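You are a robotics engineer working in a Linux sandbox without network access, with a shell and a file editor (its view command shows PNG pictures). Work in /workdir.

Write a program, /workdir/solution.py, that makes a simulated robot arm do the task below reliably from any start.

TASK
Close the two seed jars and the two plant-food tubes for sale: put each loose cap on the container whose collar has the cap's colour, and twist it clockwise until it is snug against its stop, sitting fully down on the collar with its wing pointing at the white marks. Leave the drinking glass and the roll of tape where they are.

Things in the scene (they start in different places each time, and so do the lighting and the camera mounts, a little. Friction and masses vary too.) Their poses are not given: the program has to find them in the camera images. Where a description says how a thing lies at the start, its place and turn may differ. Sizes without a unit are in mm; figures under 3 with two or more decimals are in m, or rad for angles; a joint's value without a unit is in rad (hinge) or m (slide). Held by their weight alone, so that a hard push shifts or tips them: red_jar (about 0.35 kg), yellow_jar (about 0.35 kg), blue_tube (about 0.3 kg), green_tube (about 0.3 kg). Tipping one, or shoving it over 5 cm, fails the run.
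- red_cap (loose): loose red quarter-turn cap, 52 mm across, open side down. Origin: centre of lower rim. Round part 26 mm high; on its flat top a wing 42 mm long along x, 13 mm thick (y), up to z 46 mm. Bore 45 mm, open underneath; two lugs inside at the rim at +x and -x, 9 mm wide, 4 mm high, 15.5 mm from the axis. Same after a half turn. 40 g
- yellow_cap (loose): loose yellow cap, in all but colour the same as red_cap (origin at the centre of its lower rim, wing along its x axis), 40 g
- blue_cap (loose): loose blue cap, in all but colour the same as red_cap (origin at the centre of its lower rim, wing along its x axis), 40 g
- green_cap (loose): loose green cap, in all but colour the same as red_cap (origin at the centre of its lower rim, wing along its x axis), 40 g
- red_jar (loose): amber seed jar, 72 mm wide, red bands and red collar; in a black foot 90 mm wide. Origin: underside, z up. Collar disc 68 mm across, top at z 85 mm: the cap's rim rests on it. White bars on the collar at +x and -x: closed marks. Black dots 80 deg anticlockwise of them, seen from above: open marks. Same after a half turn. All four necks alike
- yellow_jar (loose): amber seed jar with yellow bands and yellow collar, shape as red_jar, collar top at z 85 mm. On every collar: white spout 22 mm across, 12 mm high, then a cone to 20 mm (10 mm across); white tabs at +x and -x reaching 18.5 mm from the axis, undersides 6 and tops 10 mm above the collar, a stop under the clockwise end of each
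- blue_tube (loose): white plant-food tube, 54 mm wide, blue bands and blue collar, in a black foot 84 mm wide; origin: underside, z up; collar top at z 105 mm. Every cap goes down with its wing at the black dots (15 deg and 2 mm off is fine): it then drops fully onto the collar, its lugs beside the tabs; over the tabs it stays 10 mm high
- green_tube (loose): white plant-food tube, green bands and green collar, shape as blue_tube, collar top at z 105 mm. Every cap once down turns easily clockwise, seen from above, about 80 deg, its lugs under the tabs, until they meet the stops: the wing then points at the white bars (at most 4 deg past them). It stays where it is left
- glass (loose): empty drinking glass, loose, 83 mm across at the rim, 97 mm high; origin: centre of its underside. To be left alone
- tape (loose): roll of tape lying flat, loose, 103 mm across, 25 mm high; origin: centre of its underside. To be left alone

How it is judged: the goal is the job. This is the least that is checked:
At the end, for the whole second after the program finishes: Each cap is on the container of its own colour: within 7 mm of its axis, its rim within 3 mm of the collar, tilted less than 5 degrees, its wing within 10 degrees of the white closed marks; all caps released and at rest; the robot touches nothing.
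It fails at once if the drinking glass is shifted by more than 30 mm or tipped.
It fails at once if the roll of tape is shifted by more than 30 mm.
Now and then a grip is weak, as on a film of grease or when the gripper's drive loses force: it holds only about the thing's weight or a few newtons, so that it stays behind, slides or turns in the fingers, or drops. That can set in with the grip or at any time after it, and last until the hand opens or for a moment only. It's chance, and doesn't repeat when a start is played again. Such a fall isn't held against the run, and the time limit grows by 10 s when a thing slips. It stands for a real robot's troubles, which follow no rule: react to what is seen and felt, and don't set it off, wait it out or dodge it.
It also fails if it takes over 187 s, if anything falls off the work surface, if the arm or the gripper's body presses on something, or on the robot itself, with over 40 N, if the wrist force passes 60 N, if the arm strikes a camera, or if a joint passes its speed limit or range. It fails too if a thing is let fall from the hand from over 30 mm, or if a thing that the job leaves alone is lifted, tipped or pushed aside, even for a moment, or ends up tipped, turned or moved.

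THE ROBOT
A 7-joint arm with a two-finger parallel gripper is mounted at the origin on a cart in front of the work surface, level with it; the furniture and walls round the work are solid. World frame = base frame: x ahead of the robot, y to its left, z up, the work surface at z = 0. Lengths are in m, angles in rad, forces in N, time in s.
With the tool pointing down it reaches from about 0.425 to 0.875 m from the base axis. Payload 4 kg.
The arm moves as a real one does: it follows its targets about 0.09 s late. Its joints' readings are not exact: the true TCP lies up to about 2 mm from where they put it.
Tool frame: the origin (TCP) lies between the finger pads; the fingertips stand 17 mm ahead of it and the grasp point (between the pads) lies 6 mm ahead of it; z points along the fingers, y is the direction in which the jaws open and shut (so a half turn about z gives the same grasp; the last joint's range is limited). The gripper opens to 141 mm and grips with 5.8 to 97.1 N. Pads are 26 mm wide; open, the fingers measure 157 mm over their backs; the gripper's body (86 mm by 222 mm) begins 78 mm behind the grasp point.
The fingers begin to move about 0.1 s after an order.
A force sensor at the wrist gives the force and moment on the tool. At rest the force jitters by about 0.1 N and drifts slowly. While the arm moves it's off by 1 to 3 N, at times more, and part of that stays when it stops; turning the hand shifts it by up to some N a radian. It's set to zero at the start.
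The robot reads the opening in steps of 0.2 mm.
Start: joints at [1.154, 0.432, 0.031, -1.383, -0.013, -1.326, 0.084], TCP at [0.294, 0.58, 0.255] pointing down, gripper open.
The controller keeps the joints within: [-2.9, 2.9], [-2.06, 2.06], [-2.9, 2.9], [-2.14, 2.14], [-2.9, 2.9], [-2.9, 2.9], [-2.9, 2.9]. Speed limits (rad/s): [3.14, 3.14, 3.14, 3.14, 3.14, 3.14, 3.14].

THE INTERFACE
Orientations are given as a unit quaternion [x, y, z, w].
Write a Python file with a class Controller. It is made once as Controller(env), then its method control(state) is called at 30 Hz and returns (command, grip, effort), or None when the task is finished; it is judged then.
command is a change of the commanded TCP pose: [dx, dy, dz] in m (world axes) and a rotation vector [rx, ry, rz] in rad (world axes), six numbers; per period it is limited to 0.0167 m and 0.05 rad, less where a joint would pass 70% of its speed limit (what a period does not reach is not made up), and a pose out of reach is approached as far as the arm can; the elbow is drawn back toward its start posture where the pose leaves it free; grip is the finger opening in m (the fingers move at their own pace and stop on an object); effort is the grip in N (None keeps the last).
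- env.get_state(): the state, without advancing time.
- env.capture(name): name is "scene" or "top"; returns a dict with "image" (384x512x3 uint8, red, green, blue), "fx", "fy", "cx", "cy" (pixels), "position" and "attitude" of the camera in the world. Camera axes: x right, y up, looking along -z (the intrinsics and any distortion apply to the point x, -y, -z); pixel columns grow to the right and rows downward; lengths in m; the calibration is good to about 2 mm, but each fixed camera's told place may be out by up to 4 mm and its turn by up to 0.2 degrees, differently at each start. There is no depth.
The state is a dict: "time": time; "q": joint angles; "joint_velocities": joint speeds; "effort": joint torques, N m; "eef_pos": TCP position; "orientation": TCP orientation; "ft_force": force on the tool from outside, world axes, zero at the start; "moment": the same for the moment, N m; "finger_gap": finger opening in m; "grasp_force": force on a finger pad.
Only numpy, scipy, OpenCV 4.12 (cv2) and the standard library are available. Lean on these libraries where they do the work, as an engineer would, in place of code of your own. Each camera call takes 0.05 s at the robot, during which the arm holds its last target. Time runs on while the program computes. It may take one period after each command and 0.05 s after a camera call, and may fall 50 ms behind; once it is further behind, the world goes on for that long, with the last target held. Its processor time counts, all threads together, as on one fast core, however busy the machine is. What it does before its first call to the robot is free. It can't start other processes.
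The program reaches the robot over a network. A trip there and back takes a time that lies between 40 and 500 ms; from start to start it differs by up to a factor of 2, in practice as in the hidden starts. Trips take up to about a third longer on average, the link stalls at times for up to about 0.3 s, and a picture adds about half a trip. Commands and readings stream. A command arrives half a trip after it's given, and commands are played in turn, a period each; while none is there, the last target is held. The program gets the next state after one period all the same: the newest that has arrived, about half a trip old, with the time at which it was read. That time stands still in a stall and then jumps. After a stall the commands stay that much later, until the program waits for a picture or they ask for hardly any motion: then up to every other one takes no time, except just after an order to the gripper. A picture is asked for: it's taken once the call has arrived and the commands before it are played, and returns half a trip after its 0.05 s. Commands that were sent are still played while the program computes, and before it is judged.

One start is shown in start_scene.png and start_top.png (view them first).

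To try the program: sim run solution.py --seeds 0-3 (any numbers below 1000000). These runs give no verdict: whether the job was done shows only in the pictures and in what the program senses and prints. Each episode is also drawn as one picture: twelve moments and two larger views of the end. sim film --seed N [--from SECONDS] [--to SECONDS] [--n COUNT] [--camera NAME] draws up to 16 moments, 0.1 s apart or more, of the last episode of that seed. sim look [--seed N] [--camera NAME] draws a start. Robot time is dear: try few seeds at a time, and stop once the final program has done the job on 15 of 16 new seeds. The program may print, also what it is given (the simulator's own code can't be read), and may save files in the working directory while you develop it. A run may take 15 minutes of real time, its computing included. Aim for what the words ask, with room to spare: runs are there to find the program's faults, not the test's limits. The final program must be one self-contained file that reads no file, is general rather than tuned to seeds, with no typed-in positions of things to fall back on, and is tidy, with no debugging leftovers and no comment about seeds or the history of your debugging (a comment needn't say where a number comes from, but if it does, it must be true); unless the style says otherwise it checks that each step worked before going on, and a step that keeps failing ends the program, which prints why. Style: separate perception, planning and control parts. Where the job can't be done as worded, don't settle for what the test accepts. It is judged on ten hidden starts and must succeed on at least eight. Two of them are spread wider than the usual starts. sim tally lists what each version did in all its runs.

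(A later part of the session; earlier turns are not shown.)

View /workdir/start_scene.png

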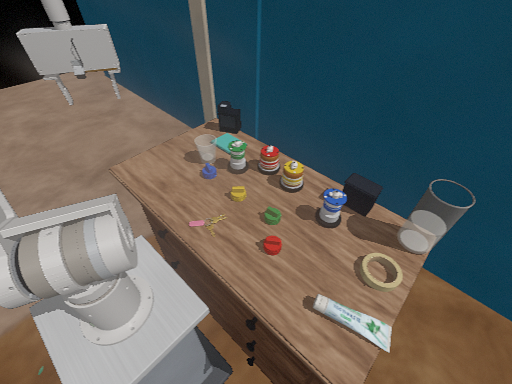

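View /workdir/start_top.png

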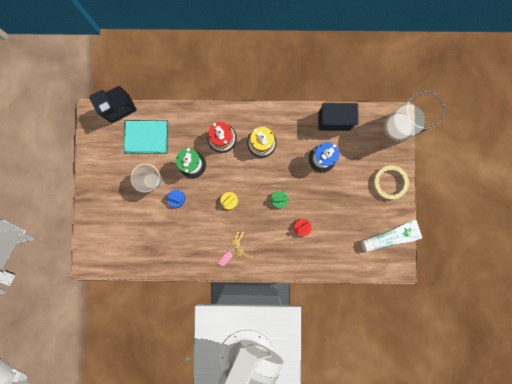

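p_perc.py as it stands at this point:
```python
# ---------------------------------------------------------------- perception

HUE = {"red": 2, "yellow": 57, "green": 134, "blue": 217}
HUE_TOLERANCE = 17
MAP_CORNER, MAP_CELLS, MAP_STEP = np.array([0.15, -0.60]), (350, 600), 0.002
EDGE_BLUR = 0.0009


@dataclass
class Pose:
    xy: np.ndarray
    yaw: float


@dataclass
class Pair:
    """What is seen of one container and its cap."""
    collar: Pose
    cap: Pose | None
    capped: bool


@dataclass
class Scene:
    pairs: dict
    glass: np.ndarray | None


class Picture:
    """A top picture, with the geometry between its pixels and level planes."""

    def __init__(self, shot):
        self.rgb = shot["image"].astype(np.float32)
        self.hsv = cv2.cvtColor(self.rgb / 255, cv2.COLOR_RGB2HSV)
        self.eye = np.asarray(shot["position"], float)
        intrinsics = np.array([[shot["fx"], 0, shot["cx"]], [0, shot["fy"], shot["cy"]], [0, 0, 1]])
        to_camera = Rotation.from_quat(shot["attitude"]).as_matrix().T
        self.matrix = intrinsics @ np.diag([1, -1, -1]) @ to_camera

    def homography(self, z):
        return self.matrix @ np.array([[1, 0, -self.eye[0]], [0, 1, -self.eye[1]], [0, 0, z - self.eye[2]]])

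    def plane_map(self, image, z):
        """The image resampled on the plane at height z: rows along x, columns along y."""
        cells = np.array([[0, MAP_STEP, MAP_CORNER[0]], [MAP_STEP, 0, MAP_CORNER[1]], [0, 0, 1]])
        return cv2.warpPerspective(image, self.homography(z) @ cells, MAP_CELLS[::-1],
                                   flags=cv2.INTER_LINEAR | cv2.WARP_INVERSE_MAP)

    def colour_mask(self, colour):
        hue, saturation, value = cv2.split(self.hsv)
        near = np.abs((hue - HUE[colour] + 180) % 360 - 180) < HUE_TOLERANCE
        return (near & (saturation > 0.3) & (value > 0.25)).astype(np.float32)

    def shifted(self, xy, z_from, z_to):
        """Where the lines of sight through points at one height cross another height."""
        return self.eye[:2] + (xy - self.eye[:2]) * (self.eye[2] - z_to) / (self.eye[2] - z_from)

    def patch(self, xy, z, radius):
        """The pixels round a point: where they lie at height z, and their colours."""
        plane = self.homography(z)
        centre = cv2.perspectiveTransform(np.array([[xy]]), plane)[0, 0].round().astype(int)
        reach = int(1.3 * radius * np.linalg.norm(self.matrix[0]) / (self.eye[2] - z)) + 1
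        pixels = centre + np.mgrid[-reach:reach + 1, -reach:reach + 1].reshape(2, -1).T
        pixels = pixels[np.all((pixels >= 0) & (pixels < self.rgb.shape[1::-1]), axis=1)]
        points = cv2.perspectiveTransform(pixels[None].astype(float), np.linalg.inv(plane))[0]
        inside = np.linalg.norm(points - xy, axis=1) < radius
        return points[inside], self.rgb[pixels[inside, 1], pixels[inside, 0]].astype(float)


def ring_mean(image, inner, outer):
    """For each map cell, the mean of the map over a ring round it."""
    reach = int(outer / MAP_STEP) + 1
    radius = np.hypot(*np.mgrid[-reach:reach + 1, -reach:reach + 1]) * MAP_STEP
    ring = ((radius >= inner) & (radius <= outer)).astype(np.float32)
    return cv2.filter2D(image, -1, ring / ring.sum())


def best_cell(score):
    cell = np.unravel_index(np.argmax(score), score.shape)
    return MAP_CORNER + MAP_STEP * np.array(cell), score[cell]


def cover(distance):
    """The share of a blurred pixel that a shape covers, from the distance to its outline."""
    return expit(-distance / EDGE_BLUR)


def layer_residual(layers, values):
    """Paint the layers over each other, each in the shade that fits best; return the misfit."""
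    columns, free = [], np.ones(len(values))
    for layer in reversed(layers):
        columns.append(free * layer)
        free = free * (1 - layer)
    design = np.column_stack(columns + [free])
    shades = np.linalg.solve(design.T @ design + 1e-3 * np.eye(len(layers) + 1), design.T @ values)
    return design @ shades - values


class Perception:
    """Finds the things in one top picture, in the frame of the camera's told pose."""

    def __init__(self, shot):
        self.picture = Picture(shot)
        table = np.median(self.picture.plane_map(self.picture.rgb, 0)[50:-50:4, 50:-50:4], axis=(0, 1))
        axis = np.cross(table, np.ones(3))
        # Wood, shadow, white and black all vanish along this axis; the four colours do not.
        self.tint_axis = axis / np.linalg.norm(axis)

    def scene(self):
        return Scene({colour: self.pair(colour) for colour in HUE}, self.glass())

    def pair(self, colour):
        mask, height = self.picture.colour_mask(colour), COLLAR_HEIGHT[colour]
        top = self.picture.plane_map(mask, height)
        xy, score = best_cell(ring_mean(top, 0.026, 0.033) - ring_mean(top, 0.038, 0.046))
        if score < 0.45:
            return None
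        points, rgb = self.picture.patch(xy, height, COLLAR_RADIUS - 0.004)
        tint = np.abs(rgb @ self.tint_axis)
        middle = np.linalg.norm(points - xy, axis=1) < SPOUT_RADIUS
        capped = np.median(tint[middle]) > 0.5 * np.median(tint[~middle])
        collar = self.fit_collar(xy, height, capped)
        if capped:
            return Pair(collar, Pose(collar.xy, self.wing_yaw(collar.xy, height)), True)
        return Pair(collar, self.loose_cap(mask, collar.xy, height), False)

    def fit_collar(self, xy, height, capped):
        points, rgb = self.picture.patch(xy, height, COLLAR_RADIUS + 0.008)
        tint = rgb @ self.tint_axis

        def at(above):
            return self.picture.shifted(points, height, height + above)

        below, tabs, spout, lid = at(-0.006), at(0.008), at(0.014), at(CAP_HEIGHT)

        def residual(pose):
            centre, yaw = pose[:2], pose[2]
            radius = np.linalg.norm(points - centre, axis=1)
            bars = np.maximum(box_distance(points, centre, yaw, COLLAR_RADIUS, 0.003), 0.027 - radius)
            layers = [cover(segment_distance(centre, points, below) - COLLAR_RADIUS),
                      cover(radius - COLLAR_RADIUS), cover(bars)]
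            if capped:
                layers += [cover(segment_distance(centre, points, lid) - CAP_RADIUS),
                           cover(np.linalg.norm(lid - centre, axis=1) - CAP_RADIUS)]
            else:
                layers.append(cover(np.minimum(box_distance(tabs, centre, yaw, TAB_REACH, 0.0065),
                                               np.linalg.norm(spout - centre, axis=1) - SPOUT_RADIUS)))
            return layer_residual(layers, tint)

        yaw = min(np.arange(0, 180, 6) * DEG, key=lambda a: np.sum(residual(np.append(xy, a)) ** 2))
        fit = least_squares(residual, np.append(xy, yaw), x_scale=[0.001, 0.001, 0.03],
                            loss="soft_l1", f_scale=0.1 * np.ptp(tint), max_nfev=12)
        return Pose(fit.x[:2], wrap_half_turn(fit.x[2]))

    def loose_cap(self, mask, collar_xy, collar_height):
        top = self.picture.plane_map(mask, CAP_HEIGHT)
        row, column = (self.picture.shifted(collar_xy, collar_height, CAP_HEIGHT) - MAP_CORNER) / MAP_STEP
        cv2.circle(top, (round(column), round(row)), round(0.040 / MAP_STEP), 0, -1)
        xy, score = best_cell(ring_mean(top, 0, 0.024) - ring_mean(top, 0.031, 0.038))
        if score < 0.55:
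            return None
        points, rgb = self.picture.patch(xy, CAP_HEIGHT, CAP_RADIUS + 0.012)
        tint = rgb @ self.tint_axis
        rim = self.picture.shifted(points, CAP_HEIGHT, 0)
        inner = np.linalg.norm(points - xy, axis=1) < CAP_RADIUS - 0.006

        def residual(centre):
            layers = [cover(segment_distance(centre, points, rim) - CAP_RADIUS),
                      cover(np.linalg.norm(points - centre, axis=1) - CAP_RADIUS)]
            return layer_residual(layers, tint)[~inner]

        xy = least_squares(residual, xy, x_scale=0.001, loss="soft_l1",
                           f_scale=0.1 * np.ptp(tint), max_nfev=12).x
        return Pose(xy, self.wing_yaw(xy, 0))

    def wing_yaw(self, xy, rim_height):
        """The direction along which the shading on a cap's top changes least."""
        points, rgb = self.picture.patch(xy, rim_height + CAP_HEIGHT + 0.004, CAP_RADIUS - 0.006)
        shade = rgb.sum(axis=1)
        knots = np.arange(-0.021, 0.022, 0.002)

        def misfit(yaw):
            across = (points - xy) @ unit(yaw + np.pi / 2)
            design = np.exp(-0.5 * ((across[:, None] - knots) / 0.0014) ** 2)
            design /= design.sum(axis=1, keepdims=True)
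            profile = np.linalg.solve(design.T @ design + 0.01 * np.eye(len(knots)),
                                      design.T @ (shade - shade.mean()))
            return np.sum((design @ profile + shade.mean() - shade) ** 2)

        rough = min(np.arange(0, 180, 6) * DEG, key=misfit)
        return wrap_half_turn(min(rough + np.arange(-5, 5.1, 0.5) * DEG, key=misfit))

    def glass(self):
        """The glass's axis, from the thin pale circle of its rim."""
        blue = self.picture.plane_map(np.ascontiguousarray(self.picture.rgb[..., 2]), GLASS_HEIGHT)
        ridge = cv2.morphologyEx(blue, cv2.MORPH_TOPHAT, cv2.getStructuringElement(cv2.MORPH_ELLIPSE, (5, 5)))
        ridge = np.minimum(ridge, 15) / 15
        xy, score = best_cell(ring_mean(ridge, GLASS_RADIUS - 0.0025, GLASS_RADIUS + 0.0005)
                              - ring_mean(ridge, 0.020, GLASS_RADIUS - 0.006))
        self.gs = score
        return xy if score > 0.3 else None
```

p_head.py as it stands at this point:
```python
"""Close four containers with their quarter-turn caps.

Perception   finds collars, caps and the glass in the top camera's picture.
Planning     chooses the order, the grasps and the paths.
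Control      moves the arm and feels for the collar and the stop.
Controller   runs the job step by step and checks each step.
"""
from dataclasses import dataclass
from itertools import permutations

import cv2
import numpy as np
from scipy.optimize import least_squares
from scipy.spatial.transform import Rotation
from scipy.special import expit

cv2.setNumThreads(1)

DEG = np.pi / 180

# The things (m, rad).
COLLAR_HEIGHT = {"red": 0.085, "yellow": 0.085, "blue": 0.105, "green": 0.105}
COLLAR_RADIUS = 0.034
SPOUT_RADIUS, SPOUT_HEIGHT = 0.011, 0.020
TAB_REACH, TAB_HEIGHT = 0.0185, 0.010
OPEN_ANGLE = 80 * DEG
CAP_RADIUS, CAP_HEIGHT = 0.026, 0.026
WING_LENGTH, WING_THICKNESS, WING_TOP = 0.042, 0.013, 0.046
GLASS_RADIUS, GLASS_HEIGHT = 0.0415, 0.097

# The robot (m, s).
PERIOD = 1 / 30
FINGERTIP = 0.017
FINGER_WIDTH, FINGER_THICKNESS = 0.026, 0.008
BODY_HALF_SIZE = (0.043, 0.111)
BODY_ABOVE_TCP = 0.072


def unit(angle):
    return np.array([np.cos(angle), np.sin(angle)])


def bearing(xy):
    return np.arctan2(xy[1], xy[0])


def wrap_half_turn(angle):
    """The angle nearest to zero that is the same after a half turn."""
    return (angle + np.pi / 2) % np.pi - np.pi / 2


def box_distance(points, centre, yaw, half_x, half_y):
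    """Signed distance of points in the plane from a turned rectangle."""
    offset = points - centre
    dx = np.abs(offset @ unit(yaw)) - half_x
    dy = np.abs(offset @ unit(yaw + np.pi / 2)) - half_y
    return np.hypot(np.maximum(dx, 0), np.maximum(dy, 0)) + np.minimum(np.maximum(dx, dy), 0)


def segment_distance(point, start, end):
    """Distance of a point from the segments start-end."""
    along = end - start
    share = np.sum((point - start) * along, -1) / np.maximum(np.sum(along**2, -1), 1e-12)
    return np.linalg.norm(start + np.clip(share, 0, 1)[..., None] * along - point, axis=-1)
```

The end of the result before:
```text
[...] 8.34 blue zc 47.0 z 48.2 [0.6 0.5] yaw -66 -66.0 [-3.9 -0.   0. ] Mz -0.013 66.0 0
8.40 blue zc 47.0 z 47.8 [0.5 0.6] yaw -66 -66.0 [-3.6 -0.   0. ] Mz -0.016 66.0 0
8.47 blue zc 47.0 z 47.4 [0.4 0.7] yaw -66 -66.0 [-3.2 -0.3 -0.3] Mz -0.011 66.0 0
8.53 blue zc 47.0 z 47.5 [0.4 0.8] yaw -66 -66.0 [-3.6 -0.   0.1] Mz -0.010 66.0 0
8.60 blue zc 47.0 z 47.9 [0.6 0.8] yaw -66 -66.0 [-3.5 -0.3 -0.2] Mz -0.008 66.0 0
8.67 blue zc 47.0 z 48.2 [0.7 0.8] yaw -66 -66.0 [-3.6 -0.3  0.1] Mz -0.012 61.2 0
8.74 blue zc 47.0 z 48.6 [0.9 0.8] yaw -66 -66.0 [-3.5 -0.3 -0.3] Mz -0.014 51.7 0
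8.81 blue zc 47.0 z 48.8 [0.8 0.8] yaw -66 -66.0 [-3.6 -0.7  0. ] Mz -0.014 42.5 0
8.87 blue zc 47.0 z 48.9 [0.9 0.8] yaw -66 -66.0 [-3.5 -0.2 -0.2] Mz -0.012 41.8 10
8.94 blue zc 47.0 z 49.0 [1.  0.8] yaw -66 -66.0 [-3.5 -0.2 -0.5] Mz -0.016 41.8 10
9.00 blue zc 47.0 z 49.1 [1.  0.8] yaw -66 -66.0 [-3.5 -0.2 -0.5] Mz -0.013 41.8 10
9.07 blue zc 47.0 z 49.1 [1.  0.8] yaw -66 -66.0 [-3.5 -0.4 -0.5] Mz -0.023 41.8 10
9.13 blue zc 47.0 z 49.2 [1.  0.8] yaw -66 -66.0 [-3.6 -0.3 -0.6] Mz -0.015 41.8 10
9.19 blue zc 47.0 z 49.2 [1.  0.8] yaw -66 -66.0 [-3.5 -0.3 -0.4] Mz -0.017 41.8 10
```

```bash
cd /workdir; sed -i '/self.gs = score/d' p_perc.py; python3 - <<'E'
s=open('p_perc.py').read()
s=s.replace("return xy if score > 0.3 else None","return xy if score > 0.5 else None")
s+='''class Calibration:
    """The small shift, turn and stretch from the camera's frame to the arm's."""

    PRIOR = np.array([0.005, 0.005, 0.003, 0.003])
    NOISE = 0.0006

    def __init__(self, centre):
        self.centre = centre
        self.seen, self.offsets = [], []

    def design(self, points):
        return np.vstack([[[1, 0, x, -y], [0, 1, y, x]] for x, y in np.array(points) - self.centre])

    def covariance(self, points):
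        design = self.design(points)
        return np.linalg.inv(design.T @ design / self.NOISE**2 + np.diag(self.PRIOR**-2))

    def doubt(self, points, targets):
        """The variance left at the targets after measuring at the points."""
        design = self.design(targets)
        return np.trace(design @ self.covariance(points) @ design.T)

    def add(self, seen, felt):
        self.seen.append(seen)
        self.offsets.append(felt - seen)

    def to_arm(self, xy):
        if not self.seen:
            return xy
        evidence = self.design(self.seen).T @ np.concatenate(self.offsets) / self.NOISE**2
        return xy + self.design([xy]) @ self.covariance(self.seen) @ evidence

    def apply(self, scene):
        def moved(pose):
            return pose and Pose(self.to_arm(pose.xy), pose.yaw)

        pairs = {colour: Pair(moved(p.collar), moved(p.cap), p.capped) for colour, p in scene.pairs.items()}
        return Scene(pairs, None if scene.glass is None else self.to_arm(scene.glass))


'''
open('p_perc.py','w').write(s)
s=open('p_head.py').read()
s=s.replace("import permutations","import combinations, permutations").replace("from dataclasses import dataclass","from collections import Counter, deque\nfrom dataclasses import dataclass")
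s=s.replace("PERIOD = 1 / 30\n","PERIOD = 1 / 30\nREACH = (0.425, 0.875)\n")
s=s.replace("def unit(angle)",'''class StepFailed(Exception):
    """A step did not have the effect it should have had."""


def unit(angle)''')
open('p_head.py','w').write(s)
E
cat > p_plan.py <<'E'
# ------------------------------------------------------------------ planning

GRASP_HEIGHT = CAP_HEIGHT + FINGERTIP + 0.005
SHALLOW_GRASP_HEIGHT = WING_TOP + FINGERTIP - 0.006
TRAVEL_HEIGHT = 0.200
WRIST_RANGE = 125 * DEG
GOOD_CLEARANCE = 0.008
CLOSED_WITHIN = (-7 * DEG, 4 * DEG)


@dataclass
class Grasp:
    """A grip on a cap's wing, on its flat sides or on its two ends."""
    xy: np.ndarray
    yaw: float
    height: float
    on_ends: bool

    @property
    def width(self):
        return WING_LENGTH if self.on_ends else WING_THICKNESS

    @property
    def opening(self):
        return self.width + 0.022


def wing_angle(pair):
    """How far the wing of a cap on its collar still has to turn clockwise to the white marks."""
    return wrap_half_turn(pair.cap.yaw - pair.collar.yaw - OPEN_ANGLE / 2) + OPEN_ANGLE / 2


def is_closed(pair):
    return pair.capped and CLOSED_WITHIN[0] < wing_angle(pair) < CLOSED_WITHIN[1]


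def obstacles(scene, capped=()):
    """The tall things as upright cylinders (axis, radius, height), with more caps put on if named."""
    found = [] if scene.glass is None else [(scene.glass, GLASS_RADIUS, GLASS_HEIGHT)]
    for colour, pair in scene.pairs.items():
        xy, height = pair.collar.xy, COLLAR_HEIGHT[colour]
        found += [(xy, COLLAR_RADIUS + 0.002, height), (xy, SPOUT_RADIUS, height + SPOUT_HEIGHT)]
        if pair.capped or colour in capped:
            found += [(xy, CAP_RADIUS, height + CAP_HEIGHT), (xy, WING_LENGTH / 2, height + WING_TOP)]
    return found


def clearance(grasp, things):
    """The least room between the open gripper at a grasp and the things."""
    parts = [(*BODY_HALF_SIZE, grasp.height + BODY_ABOVE_TCP),
             (FINGER_WIDTH / 2, grasp.opening / 2 + FINGER_THICKNESS, grasp.height - FINGERTIP)]
    return min(max(box_distance(xy, grasp.xy, grasp.yaw, half_x, half_y) - radius, underside - top)
               for half_x, half_y, underside in parts for xy, radius, top in things)


def wing_grasp(cap, on_ends, height=GRASP_HEIGHT):
    return Grasp(cap.xy, cap.yaw + on_ends * np.pi / 2, height, on_ends)


def choose_grasp(cap, things):
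    """The firmest grasp that has room, else the roomiest one."""
    options = [wing_grasp(cap, on_ends, height)
               for height in (GRASP_HEIGHT, SHALLOW_GRASP_HEIGHT) for on_ends in (False, True)]
    return max(options, key=lambda grasp: min(clearance(grasp, things), GOOD_CLEARANCE))


def choose_next(scene, colours):
    """The colour to close next, so that no cap is boxed in by those put on before it."""
    def merit(order):
        room, firm = [], 0
        for done, colour in enumerate(order):
            if not scene.pairs[colour].capped:
                things = obstacles(scene, order[:done])
                grasp = choose_grasp(scene.pairs[colour].cap, things)
                room.append(clearance(grasp, things))
                firm += grasp.height == GRASP_HEIGHT and not grasp.on_ends
        least = min(room, default=GOOD_CLEARANCE)
        return min(least, GOOD_CLEARANCE), firm, least

    return max(permutations(colours), key=merit)[0]


def choose_gauges(scene, calibration):
    """Up to two loose caps that can be gripped both ways and tell most about the collars' places."""
    things = obstacles(scene)
    free = [colour for colour, pair in scene.pairs.items() if pair.cap and not pair.capped
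            and all(clearance(wing_grasp(pair.cap, on_ends), things) > GOOD_CLEARANCE for on_ends in (False, True))]
    if len(free) < 2:
        return free
    targets = [pair.collar.xy for pair in scene.pairs.values()]
    chosen = min(combinations(free, 2),
                 key=lambda two: calibration.doubt([scene.pairs[c].cap.xy for c in two], targets))
    return sorted(chosen, key=lambda colour: scene.pairs[colour].cap.xy[1])


def wrist_yaw(yaw, xy, near, twist=0.0):
    """Of the half turns of a yaw, the nearest that keeps the wrist in range, also after a twist."""
    options = bearing(xy) + wrap_half_turn(yaw - bearing(xy)) + np.pi * np.array([-1, 0, 1])
    turn = options - bearing(xy)
    return min(options[(turn <= WRIST_RANGE) & (turn - twist >= -WRIST_RANGE)], key=lambda a: abs(a - near))


def swing_path(start, goal, avoid=()):
    """A path round the base, bowed where that keeps a carried cap from passing over things."""
    share = np.linspace(0, 1, 60)
    radius = np.interp(share, [0, 1], [np.linalg.norm(start), np.linalg.norm(goal)])
    path = (radius * unit(np.interp(share, [0, 1], [bearing(start), bearing(goal)]))).T
    sideways = np.outer(np.sin(np.pi * share), unit(bearing(goal - start) + np.pi / 2))

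    def cost(points):
        steps = np.linalg.norm(np.diff(points, axis=0), axis=1)
        overlap = sum(np.clip(size + 1.5 * CAP_RADIUS - np.linalg.norm(points[1:] - xy, axis=1), 0, None)
                      for xy, size, _ in avoid)
        return np.sum(steps * (1 + overlap / 0.005))

    options = [path + bow * sideways for bow in np.linspace(-0.12, 0.12, 13)]
    in_reach = [points for points in options if np.linalg.norm(points, axis=1).min() >= REACH[0]
                and points[:, 0].max() <= path[:, 0].max() + 0.01]
    return min([path] + in_reach, key=cost) if avoid else path


E
cat > p_ctrl.py <<'E'
# ------------------------------------------------------------------- control

TRAVEL_SPEED, CARRY_SPEED, LIFT_SPEED = 0.45, 0.30, 0.25
TURN_SPEED, TWIST_SPEED = 1.3, 0.55
GRIP_EFFORT, CENTRING_EFFORT = 30.0, 10.0
TOUCH_FORCE = 4.0


class Arm:
    """Motions of the downward-pointing tool. Each is a generator of one command per period."""

    def __init__(self, state):
        self.states = deque([state], maxlen=60)
        self.goal, self.yaw = self.position, self.measured_yaw
        self.opening, self.effort = state["finger_gap"], GRIP_EFFORT

    def sense(self, state):
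        if state["time"] > self.time:
            self.states.append(state)

    @property
    def time(self):
        return self.states[-1]["time"]

    @property
    def position(self):
        return np.array(self.states[-1]["eef_pos"], float)

    @property
    def gap(self):
        return self.states[-1]["finger_gap"]

    @property
    def measured_yaw(self):
        return bearing(Rotation.from_quat(self.states[-1]["orientation"]).apply([1, 0, 0]))

    def recent(self, key, seconds):
        return np.array([state[key] for state in self.states if state["time"] >= self.time - seconds])

    def turn_error(self):
        wanted = Rotation.from_euler("xz", [np.pi, self.yaw])
        return (wanted * Rotation.from_quat(self.states[-1]["orientation"]).inv()).as_rotvec()

    def step(self, goal, yaw):
        command = np.concatenate([goal - self.goal, [0, 0, yaw - self.yaw]])
        self.goal, self.yaw = np.array(goal, float), yaw
        yield command

    def wait(self, seconds, until=lambda: False):
        """Stand still; return whether the condition came true in time."""
        end = self.time + seconds
        while not until():
            if self.time >= end:
                return False
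            yield np.zeros(6)
        return True

    def follow(self, points, yaw, speed):
        """Run along a path, speeding up and slowing down smoothly, and turn to the yaw meanwhile."""
        along = np.concatenate([[0], np.cumsum(np.linalg.norm(np.diff(points, axis=0), axis=1) + 1e-9)])
        start_yaw = self.yaw
        duration = max(along[-1] / speed, abs(yaw - start_yaw) / TURN_SPEED, 0.2) * np.pi / 2
        for phase in np.linspace(0, np.pi, int(duration / PERIOD) + 2)[1:]:
            share = (1 - np.cos(phase)) / 2
            goal = np.array([np.interp(share * along[-1], along, axis) for axis in points.T])
            yield from self.step(goal, start_yaw + share * (yaw - start_yaw))

    def move(self, xy=None, z=None, yaw=None):
        goal = np.append(self.goal[:2] if xy is None else xy, self.goal[2] if z is None else z)
        yield from self.follow(np.array([self.goal, goal]), self.yaw if yaw is None else yaw, LIFT_SPEED)

    def rise(self):
        if self.goal[2] < TRAVEL_HEIGHT - 0.001:
            yield from self.move(z=TRAVEL_HEIGHT)

    def travel(self, xy, yaw, speed=TRAVEL_SPEED, avoid=()):
        """Rise above everything, then swing over to a place."""
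        yield from self.rise()
        path = swing_path(self.goal[:2], xy, avoid)
        heights = np.linspace(self.goal[2], TRAVEL_HEIGHT, len(path))
        yield from self.follow(np.column_stack([path, heights]), yaw, speed)

    def settle(self, across=0.0006, height=0.0015):
        """Wait until the tool is at its goal; make up an error that remains when it has stopped."""
        start = corrected = self.time
        while self.time < start + 6:
            errors = self.goal - self.recent("eef_pos", 0.15)
            if (np.linalg.norm(errors[:, :2], axis=1).max() < across and np.abs(errors[:, 2]).max() < height
                    and np.linalg.norm(self.turn_error()) < 0.7 * DEG):
                return
            if self.time > corrected + 1.2 and np.ptp(self.recent("eef_pos", 0.4), axis=0).max() < 0.0002:
                if np.linalg.norm(errors[-1]) > 0.02:
                    break
                corrected = self.time
                yield from [np.concatenate([errors[-1], self.turn_error()]) / 4] * 4
            yield np.zeros(6)
        raise StepFailed("the arm does not reach its goal")

    def lower(self, z, speed):
        """Feel the way down to a height. Stop on touching something; return whether the way was free."""
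        rest = self.recent("ft_force", 0.15)[:, 2].mean()

        def touching():
            return self.recent("ft_force", 0.05)[:, 2].min() - rest > TOUCH_FORCE

        while self.goal[2] > z and not touching():
            yield from self.step(np.append(self.goal[:2], max(z, self.goal[2] - speed * PERIOD)), self.yaw)
        yield from self.wait(2.0, lambda: touching() or self.position[2] < z + 0.001)
        if not touching():
            return True
        yield from self.step(np.append(self.goal[:2], min(self.position[2], self.goal[2] + 0.016)), self.yaw)
        return False

    def set_opening(self, opening):
        self.opening = opening
        if not (yield from self.wait(2.5, lambda: abs(self.gap - opening) < 0.001)):
            raise StepFailed("the fingers do not reach their opening")

    def grip(self, width, effort):
        """Close on something of a known width."""
        self.opening, self.effort = 0.0, effort
        start = self.gap
        yield from self.wait(2.0, lambda: self.gap < start - 0.0008
                             and np.ptp(self.recent("finger_gap", 0.15)) < 0.0003)
        self.check_hold(width, "the wing is not between the fingers")

    def check_hold(self, width, complaint="the cap slipped out of the fingers"):
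        if abs(self.gap - width) > 0.002:
            raise StepFailed(complaint)

    def twist(self, angle):
        """Turn clockwise by an angle."""
        end = self.yaw - angle
        while self.yaw > end:
            yield from self.step(self.goal, max(end, self.yaw - TWIST_SPEED * PERIOD))
        yield from self.wait(1.5, lambda: abs(self.turn_error()[2]) < 0.5 * DEG)


# ------------------------------------------------------------------- the job

FORK_OPENING = WING_THICKNESS + 0.002
TWIST_PAST_MARKS = 13 * DEG
SEAT_SEARCH = (0.0, 0.003, -0.003)
MAX_ATTEMPTS = 5


class Controller:
    def __init__(self, env):
        self.env = env
        self.arm = self.job = self.calibration = self.lookout = None
        self.table_places = {}

    def control(self, state):
        if self.job is None:
            self.arm, self.job = Arm(state), self.run()
        self.arm.sense(state)
        command = next(self.job, None)
        return None if command is None else (command, self.arm.opening, self.arm.effort)

    def report(self, message):
        print(f"{self.arm.time:6.1f} s  {message}")

    def run(self):
        self.lookout = Pose(self.arm.goal[:2], self.arm.yaw)
        try:
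            yield from self.calibrate()
            yield from self.close_all()
            self.report("done: all four containers are closed")
        except StepFailed as failure:
            self.report(f"giving up: {failure}")

    def look(self):
        """Swing out of the top camera's view and read the scene."""
        arm = self.arm
        if np.linalg.norm(arm.goal[:2] - self.lookout.xy) > 0.01:
            turn = np.clip(arm.yaw - bearing(arm.goal), -np.pi / 2, np.pi / 2)
            yield from arm.travel(self.lookout.xy, bearing(self.lookout.xy) + turn)
        for _ in range(3):
            scene = Perception(self.env.capture("top")).scene()
            yield np.zeros(6)
            missing = [colour for colour, pair in scene.pairs.items() if pair is None]
            if not missing:
                return scene
        raise StepFailed(f"cannot see the {missing[0]} container")

    def calibrate(self):
        """Centre caps under the tool by gripping them both ways, then see where the camera puts them."""
        scene = yield from self.look()
        self.calibration = Calibration(np.mean([pair.collar.xy for pair in scene.pairs.values()], axis=0))
        felt = {}
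        for colour in choose_gauges(scene, self.calibration):
            try:
                felt[colour] = yield from self.centre(scene.pairs[colour].cap)
            except StepFailed as failure:
                self.report(f"{colour} cap not centred: {failure}")
                yield from self.let_go()
        scene = yield from self.look()
        for colour, xy in felt.items():
            cap = scene.pairs[colour].cap
            if cap and np.linalg.norm(xy - cap.xy) < 0.015:
                self.calibration.add(cap.xy, xy)
                self.report(f"camera offset at the {colour} cap: {np.round(1000 * (xy - cap.xy), 1)} mm")

    def centre(self, cap):
        """Pinch a loose cap's wing by its ends, then by its sides; return where that leaves the cap."""
        arm, place = self.arm, np.zeros(2)
        ends, sides = wing_grasp(cap, True), wing_grasp(cap, False)
        for grasp in (ends, sides):
            if grasp is ends:
                yield from self.reach(ends)
            else:
                yield from arm.move(z=WING_TOP + FINGERTIP + 0.003)
                yield from arm.move(yaw=wrist_yaw(sides.yaw, cap.xy, arm.yaw))
                yield from self.straddle(sides)
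            yield from arm.grip(grasp.width, CENTRING_EFFORT)
            jaws = unit(arm.yaw + np.pi / 2)
            place += jaws * (jaws @ arm.position[:2])
            yield from arm.set_opening(grasp.opening)
        return place

    def close_all(self):
        attempts, trouble = Counter(), {}
        while True:
            scene = self.calibration.apply((yield from self.look()))
            unclosed = [colour for colour, pair in scene.pairs.items() if not is_closed(pair) or colour in trouble]
            if not unclosed:
                return
            ready = [c for c in unclosed if scene.pairs[c].cap and attempts[c] < MAX_ATTEMPTS]
            if not ready:
                reason = trouble.get(unclosed[0], "its wing does not point at the white marks")
                raise StepFailed(f"{unclosed[0]} cap: {reason if scene.pairs[unclosed[0]].cap else 'not in sight'}")
            colour = choose_next(scene, ready)
            attempts[colour] += 1
            trouble.pop(colour, None)
            try:
                yield from self.close(colour, scene)
            except StepFailed as failure:
                trouble[colour] = str(failure)
                self.report(f"{colour} cap: {failure}")
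                yield from self.let_go()

    def close(self, colour, scene):
        """Bring one cap from wherever it is to its stop."""
        arm, pair = self.arm, scene.pairs[colour]
        seat_height = COLLAR_HEIGHT[colour] + GRASP_HEIGHT
        if pair.capped:
            to_go = wing_angle(pair)
            yield from self.hover(wing_grasp(pair.cap, False, seat_height), to_go + TWIST_PAST_MARKS)
        else:
            to_go = OPEN_ANGLE
            self.table_places[colour] = pair.cap
            grasp = choose_grasp(pair.cap, obstacles(scene))
            lift = yield from self.pick(grasp, obstacles(scene))
            yield from self.seat(grasp, pair.collar, COLLAR_HEIGHT[colour] + lift, obstacles(scene))
        # Only over a cap that is fully down can the fingertips get this low.
        if not (yield from arm.lower(seat_height + 0.001, 0.012)):
            yield from self.put_back(colour, scene)
            raise StepFailed("it did not go down onto the collar")
        # Held loosely, the cap stays on the collar by its weight while the tool's height wanders.
        yield from arm.set_opening(FORK_OPENING)
        yield from arm.twist(to_go + TWIST_PAST_MARKS)
        yield from self.let_go()
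        self.report(f"{colour} cap twisted")

    def hover(self, grasp, twist=0.0):
        """Come to rest over a grasp, with the fingers ready and still above the wing."""
        arm = self.arm
        arm.opening = grasp.opening
        yield from arm.travel(grasp.xy, wrist_yaw(grasp.yaw, grasp.xy, arm.yaw - bearing(arm.goal) + bearing(grasp.xy), twist))
        yield from arm.move(z=grasp.height + 0.024)
        yield from arm.settle(across=0.004, height=0.005)

    def straddle(self, grasp):
        if not (yield from self.arm.lower(grasp.height, 0.020)):
            raise StepFailed("the gripper met something on its way down")
        yield from self.arm.settle()

    def reach(self, grasp):
        yield from self.hover(grasp)
        yield from self.straddle(grasp)

    def pick(self, grasp, things):
        """Take a cap off the table; return the height of the tool above the cap's rim."""
        if clearance(grasp, things) < 0:
            raise StepFailed("there is no room for the gripper")
        yield from self.reach(grasp)
        yield from self.arm.grip(grasp.width, GRIP_EFFORT)
        lift = self.arm.position[2]
        yield from self.arm.rise()
        self.arm.check_hold(grasp.width)
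        return lift

    def seat(self, grasp, collar, height, things):
        """Lower the held cap with its wing at the open marks; end with the jaws loosely beside the wing."""
        arm = self.arm
        yaw = collar.yaw + OPEN_ANGLE + grasp.on_ends * np.pi / 2
        twist = 0.0 if grasp.on_ends else OPEN_ANGLE + TWIST_PAST_MARKS
        others = [thing for thing in things if np.linalg.norm(thing[0] - collar.xy) > 0.01]
        yield from arm.travel(collar.xy, wrist_yaw(yaw, collar.xy, arm.yaw, twist), CARRY_SPEED, others)
        # A cap that lands on a tab is off along the tabs; the spout's cone guides it the other way.
        for shift in SEAT_SEARCH + (0.0,):
            arm.check_hold(grasp.width)
            yield from arm.move(z=height + TAB_HEIGHT + 0.006)
            if shift or np.any(arm.goal[:2] != collar.xy):
                yield from arm.move(xy=collar.xy + shift * unit(collar.yaw))
            yield from arm.settle()
            arm.check_hold(grasp.width)
            if (yield from arm.lower(height + 0.001, 0.012)) or arm.position[2] < height + 0.004:
                break
            self.report(f"the cap stands {1000 * (arm.position[2] - height):.0f} mm high")
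        if grasp.on_ends:
            yield from arm.set_opening(grasp.opening)
            yield from arm.move(yaw=wrist_yaw(collar.yaw + OPEN_ANGLE, collar.xy, arm.yaw, OPEN_ANGLE + TWIST_PAST_MARKS))
            yield from arm.settle()
        else:
            yield from arm.set_opening(FORK_OPENING)
        yield from arm.wait(0.2)

    def put_back(self, colour, scene):
        """Take a cap that stands high on its neck back to where it lay on the table."""
        arm, cap = self.arm, self.table_places[colour]
        yield from arm.grip(WING_THICKNESS, GRIP_EFFORT)
        things = obstacles(scene)
        yaw = max(np.arange(0, 180, 15) * DEG, key=lambda a: clearance(Grasp(cap.xy, a, GRASP_HEIGHT, False), things))
        yield from arm.travel(cap.xy, wrist_yaw(yaw, cap.xy, arm.yaw), CARRY_SPEED, things)
        yield from arm.move(z=GRASP_HEIGHT + 0.018)
        yield from arm.settle(across=0.004, height=0.005)
        yield from arm.lower(CAP_HEIGHT + FINGERTIP, 0.015)

    def let_go(self):
        arm = self.arm
        arm.opening = max(arm.opening, arm.gap + 0.015)
        yield from arm.wait(1.5, lambda: arm.gap > arm.opening - 0.004)
        yield from arm.rise()
E
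cat > p_dev.py <<'E'


import pickle, os
_Base=Controller
class _Env:
    def __init__(s,env): s.env=env; s.shots=[]
    def capture(s,n):
        r=s.env.capture(n); s.shots.append(r); return r
class Controller(_Base):
    def __init__(s,env):
        super().__init__(_Env(env)); s.log=[]
    def look(s):
        sc=yield from super().look()
        print('   look %.1f'%s.arm.time,' '.join(f"{c[0]}:{p.collar.xy[0]*1e3:.1f},{p.collar.xy[1]*1e3:.1f},{p.collar.yaw/DEG:.0f}"+(f"[W{wing_angle(p)/DEG:.1f}]" if p.capped else '' if p.cap else '[nocap]') for c,p in sc.pairs.items()))
        return sc
    def control(s,st):
        r=super().control(st)
        s.log.append(('',s.arm.goal.copy(),s.arm.yaw,s.arm.opening,st))
        if r is None or len(s.log)%900==0:
            n='/workdir/data/r%d.pkl'%(int(s.env.shots[0]['position'][0]*1e7)%100000)
            pickle.dump((s.log,s.env.shots),open(n,'wb'))
            if r is None: print(n)
        return r
E
cat > build.sh <<'E'
cat p_head.py p_perc.py p_plan.py p_ctrl.py > solution.py; cat solution.py p_dev.py > dev.py
E
sh build.sh; sim run dev.py --seeds 0-1
```

```text
seed 0: stopped at 164.47 s: the program stopped with an error, or used up its computing time (164.47 s, 2.35 s of it while the program computed)
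  peaks (forces smoothed over 0.04 s; joint_speed as a share of its limit): {'wrist_N': 8.86, 'joint_speed': 0.5}
  printed:
    Traceback (most recent call last):
      File "/workdir/dev.py", line 786, in control
        r=super().control(st)
      File "/workdir/dev.py", line 592, in control
        command = next(self.job, None)
      File "/workdir/dev.py", line 602, in run
        yield from self.close_all()
      File "/workdir/dev.py", line 671, in close_all
        yield from self.close(colour, scene)
      File "/workdir/dev.py", line 689, in close
        yield from self.seat(grasp, pair.collar, COLLAR_HEIGHT[colour] + lift, obstacles(scene))
      File "/workdir/dev.py", line 734, in seat
        yield from arm.travel(collar.xy, wrist_yaw(yaw, collar.xy, arm.yaw, twist), CARRY_SPEED, others)
                                         ~~~~~~~~~^^^^^^^^^^^^^^^^^^^^^^^^^^^^^^^^
      File "/workdir/dev.py", line 414, in wrist_yaw
        return min(options[(turn <= WRIST_RANGE) & (turn - twist >= -WRIST_RANGE)], key=lambda a: abs(a - near))
    ValueError: min() iterable argument is empty
       look 0.5 r:698.3,-105.4,-52 y:701.6,135.1,-52 g:606.9,11.1,-35 b:611.9,-263.3,23
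       look 30.1 r:698.3,-105.4,-52 y:701.6,135.0,-52 g:606.9,11.1,-35 b:611.9,-263.3,23
      30.1 s  camera offset at the green cap: [-0.8 -0.3] mm
      30.1 s  camera offset at the red cap: [-1.6  1.3] mm
       look 30.8 r:698.3,-105.4,-52 y:701.6,135.1,-52 g:606.9,11.1,-35 b:611.8,-263.3,22
      47.9 s  red cap twisted
       look 51.5 r:699.4,-103.8,-52[W-10.5] y:701.6,135.1,-52 g:606.9,11.1,-35 b:611.8,-263.3,23
      59.3 s  red cap twisted
       look 62.9 r:699.6,-104.0,-51[W-8.2] y:701.6,135.0,-52 g:606.9,11.1,-35 b:611.9,-263.3,23
      71.5 s  red cap twisted
       look 75.2 r:699.8,-103.4,-54[W-6.4] y:701.6,135.0,-52 g:606.9,11.1,-35 b:611.9,-263.3,22
      95.6 s  yellow cap twisted
       look 98.6 r:699.7,-103.4,-54[W-6.5] y:703.5,136.4,-55[W-6.2] g:606.9,11.1,-35 b:611.8,-263.3,23
     115.2 s  green cap twisted
       look 118.4 r:699.7,-103.4,-54[W-6.0] y:703.5,136.4,-55[W-6.7] g:607.3,12.7,-37[W-7.9] b:611.8,-263.3,23
     125.6 s  green cap twisted
       look 128.5 r:699.7,-103.4,-54[W-6.5] y:703.5,136.4,-55[W-6.7] g:607.2,12.9,-37[W-10.4] b:611.8,-263.3,23
     135.6 s  green cap twisted
       look 138.7 r:699.7,-103.4,-54[W-6.5] y:703.5,136.4,-55[W-6.7] g:607.3,13.3,-37[W-11.2] b:611.9,-263.3,23
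     145.7 s  green cap twisted
       look 148.7 r:699.8,-103.4,-53[W-6.4] y:703.5,136.4,-55[W-6.7] g:607.4,13.5,-38[W-9.7] b:611.9,-263.3,23
     155.7 s  green cap twisted
       look 158.9 r:699.7,-103.4,-54[W-6.5] y:703.5,136.4,-55[W-6.7] g:607.6,13.8,-37[W-10.0] b:611.8,-263.3,22
seed 1: stopped at 87.73 s: the program stopped with an error, or used up its computing time (87.73 s, 1.22 s of it while the program computed)
  peaks (forces smoothed over 0.04 s; joint_speed as a share of its limit): {'wrist_N': 5.45, 'joint_speed': 0.5}
  printed:
    Traceback (most recent call last):
      File "/workdir/dev.py", line 786, in control
        r=super().control(st)
      File "/workdir/dev.py", line 592, in control
        command = next(self.job, None)
      File "/workdir/dev.py", line 602, in run
        yield from self.close_all()
      File "/workdir/dev.py", line 671, in close_all
        yield from self.close(colour, scene)
      File "/workdir/dev.py", line 689, in close
        yield from self.seat(grasp, pair.collar, COLLAR_HEIGHT[colour] + lift, obstacles(scene))
      File "/workdir/dev.py", line 748, in seat
        yield from arm.move(yaw=wrist_yaw(collar.yaw + OPEN_ANGLE, collar.xy, arm.yaw, OPEN_ANGLE + TWIST_PAST_MARKS))
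                                ~~~~~~~~~^^^^^^^^^^^^^^^^^^^^^^^^^^^^^^^^^^^^^^^^^^^^^^^^^^^^^^^^^^^^^^^^^^^^^^^^^^^^
      File "/workdir/dev.py", line 414, in wrist_yaw
        return min(options[(turn <= WRIST_RANGE) & (turn - twist >= -WRIST_RANGE)], key=lambda a: abs(a - near))
    ValueError: min() iterable argument is empty
       look 0.7 r:644.3,-124.6,46 y:632.5,-6.5,3 g:487.3,238.3,-6 b:500.9,92.2,-10
       look 31.9 r:644.2,-124.6,46 y:632.5,-6.5,3 g:487.3,238.3,-7 b:500.9,92.2,-10
      31.9 s  camera offset at the yellow cap: [ 4.2 -4.9] mm
      31.9 s  camera offset at the green cap: [ 3.6 -3.9] mm
       look 32.6 r:644.2,-124.6,46 y:632.5,-6.5,3 g:487.3,238.3,-7 b:500.9,92.2,-10
      50.1 s  green cap twisted
       look 52.3 r:644.3,-124.6,46 y:632.5,-6.5,3 g:487.2,238.8,-7[W-7.9] b:500.9,92.2,-10
      71.4 s  yellow cap twisted
       look 74.6 r:644.2,-124.6,46 y:632.4,-5.7,2[W-1.9] g:487.2,238.8,-7[W-8.0] b:500.9,92.2,-10
seed 0 drawn, picture: /workdir/pics/film_11_0.png
seed 1 drawn, picture: /workdir/pics/film_11_1.png
2 run
```

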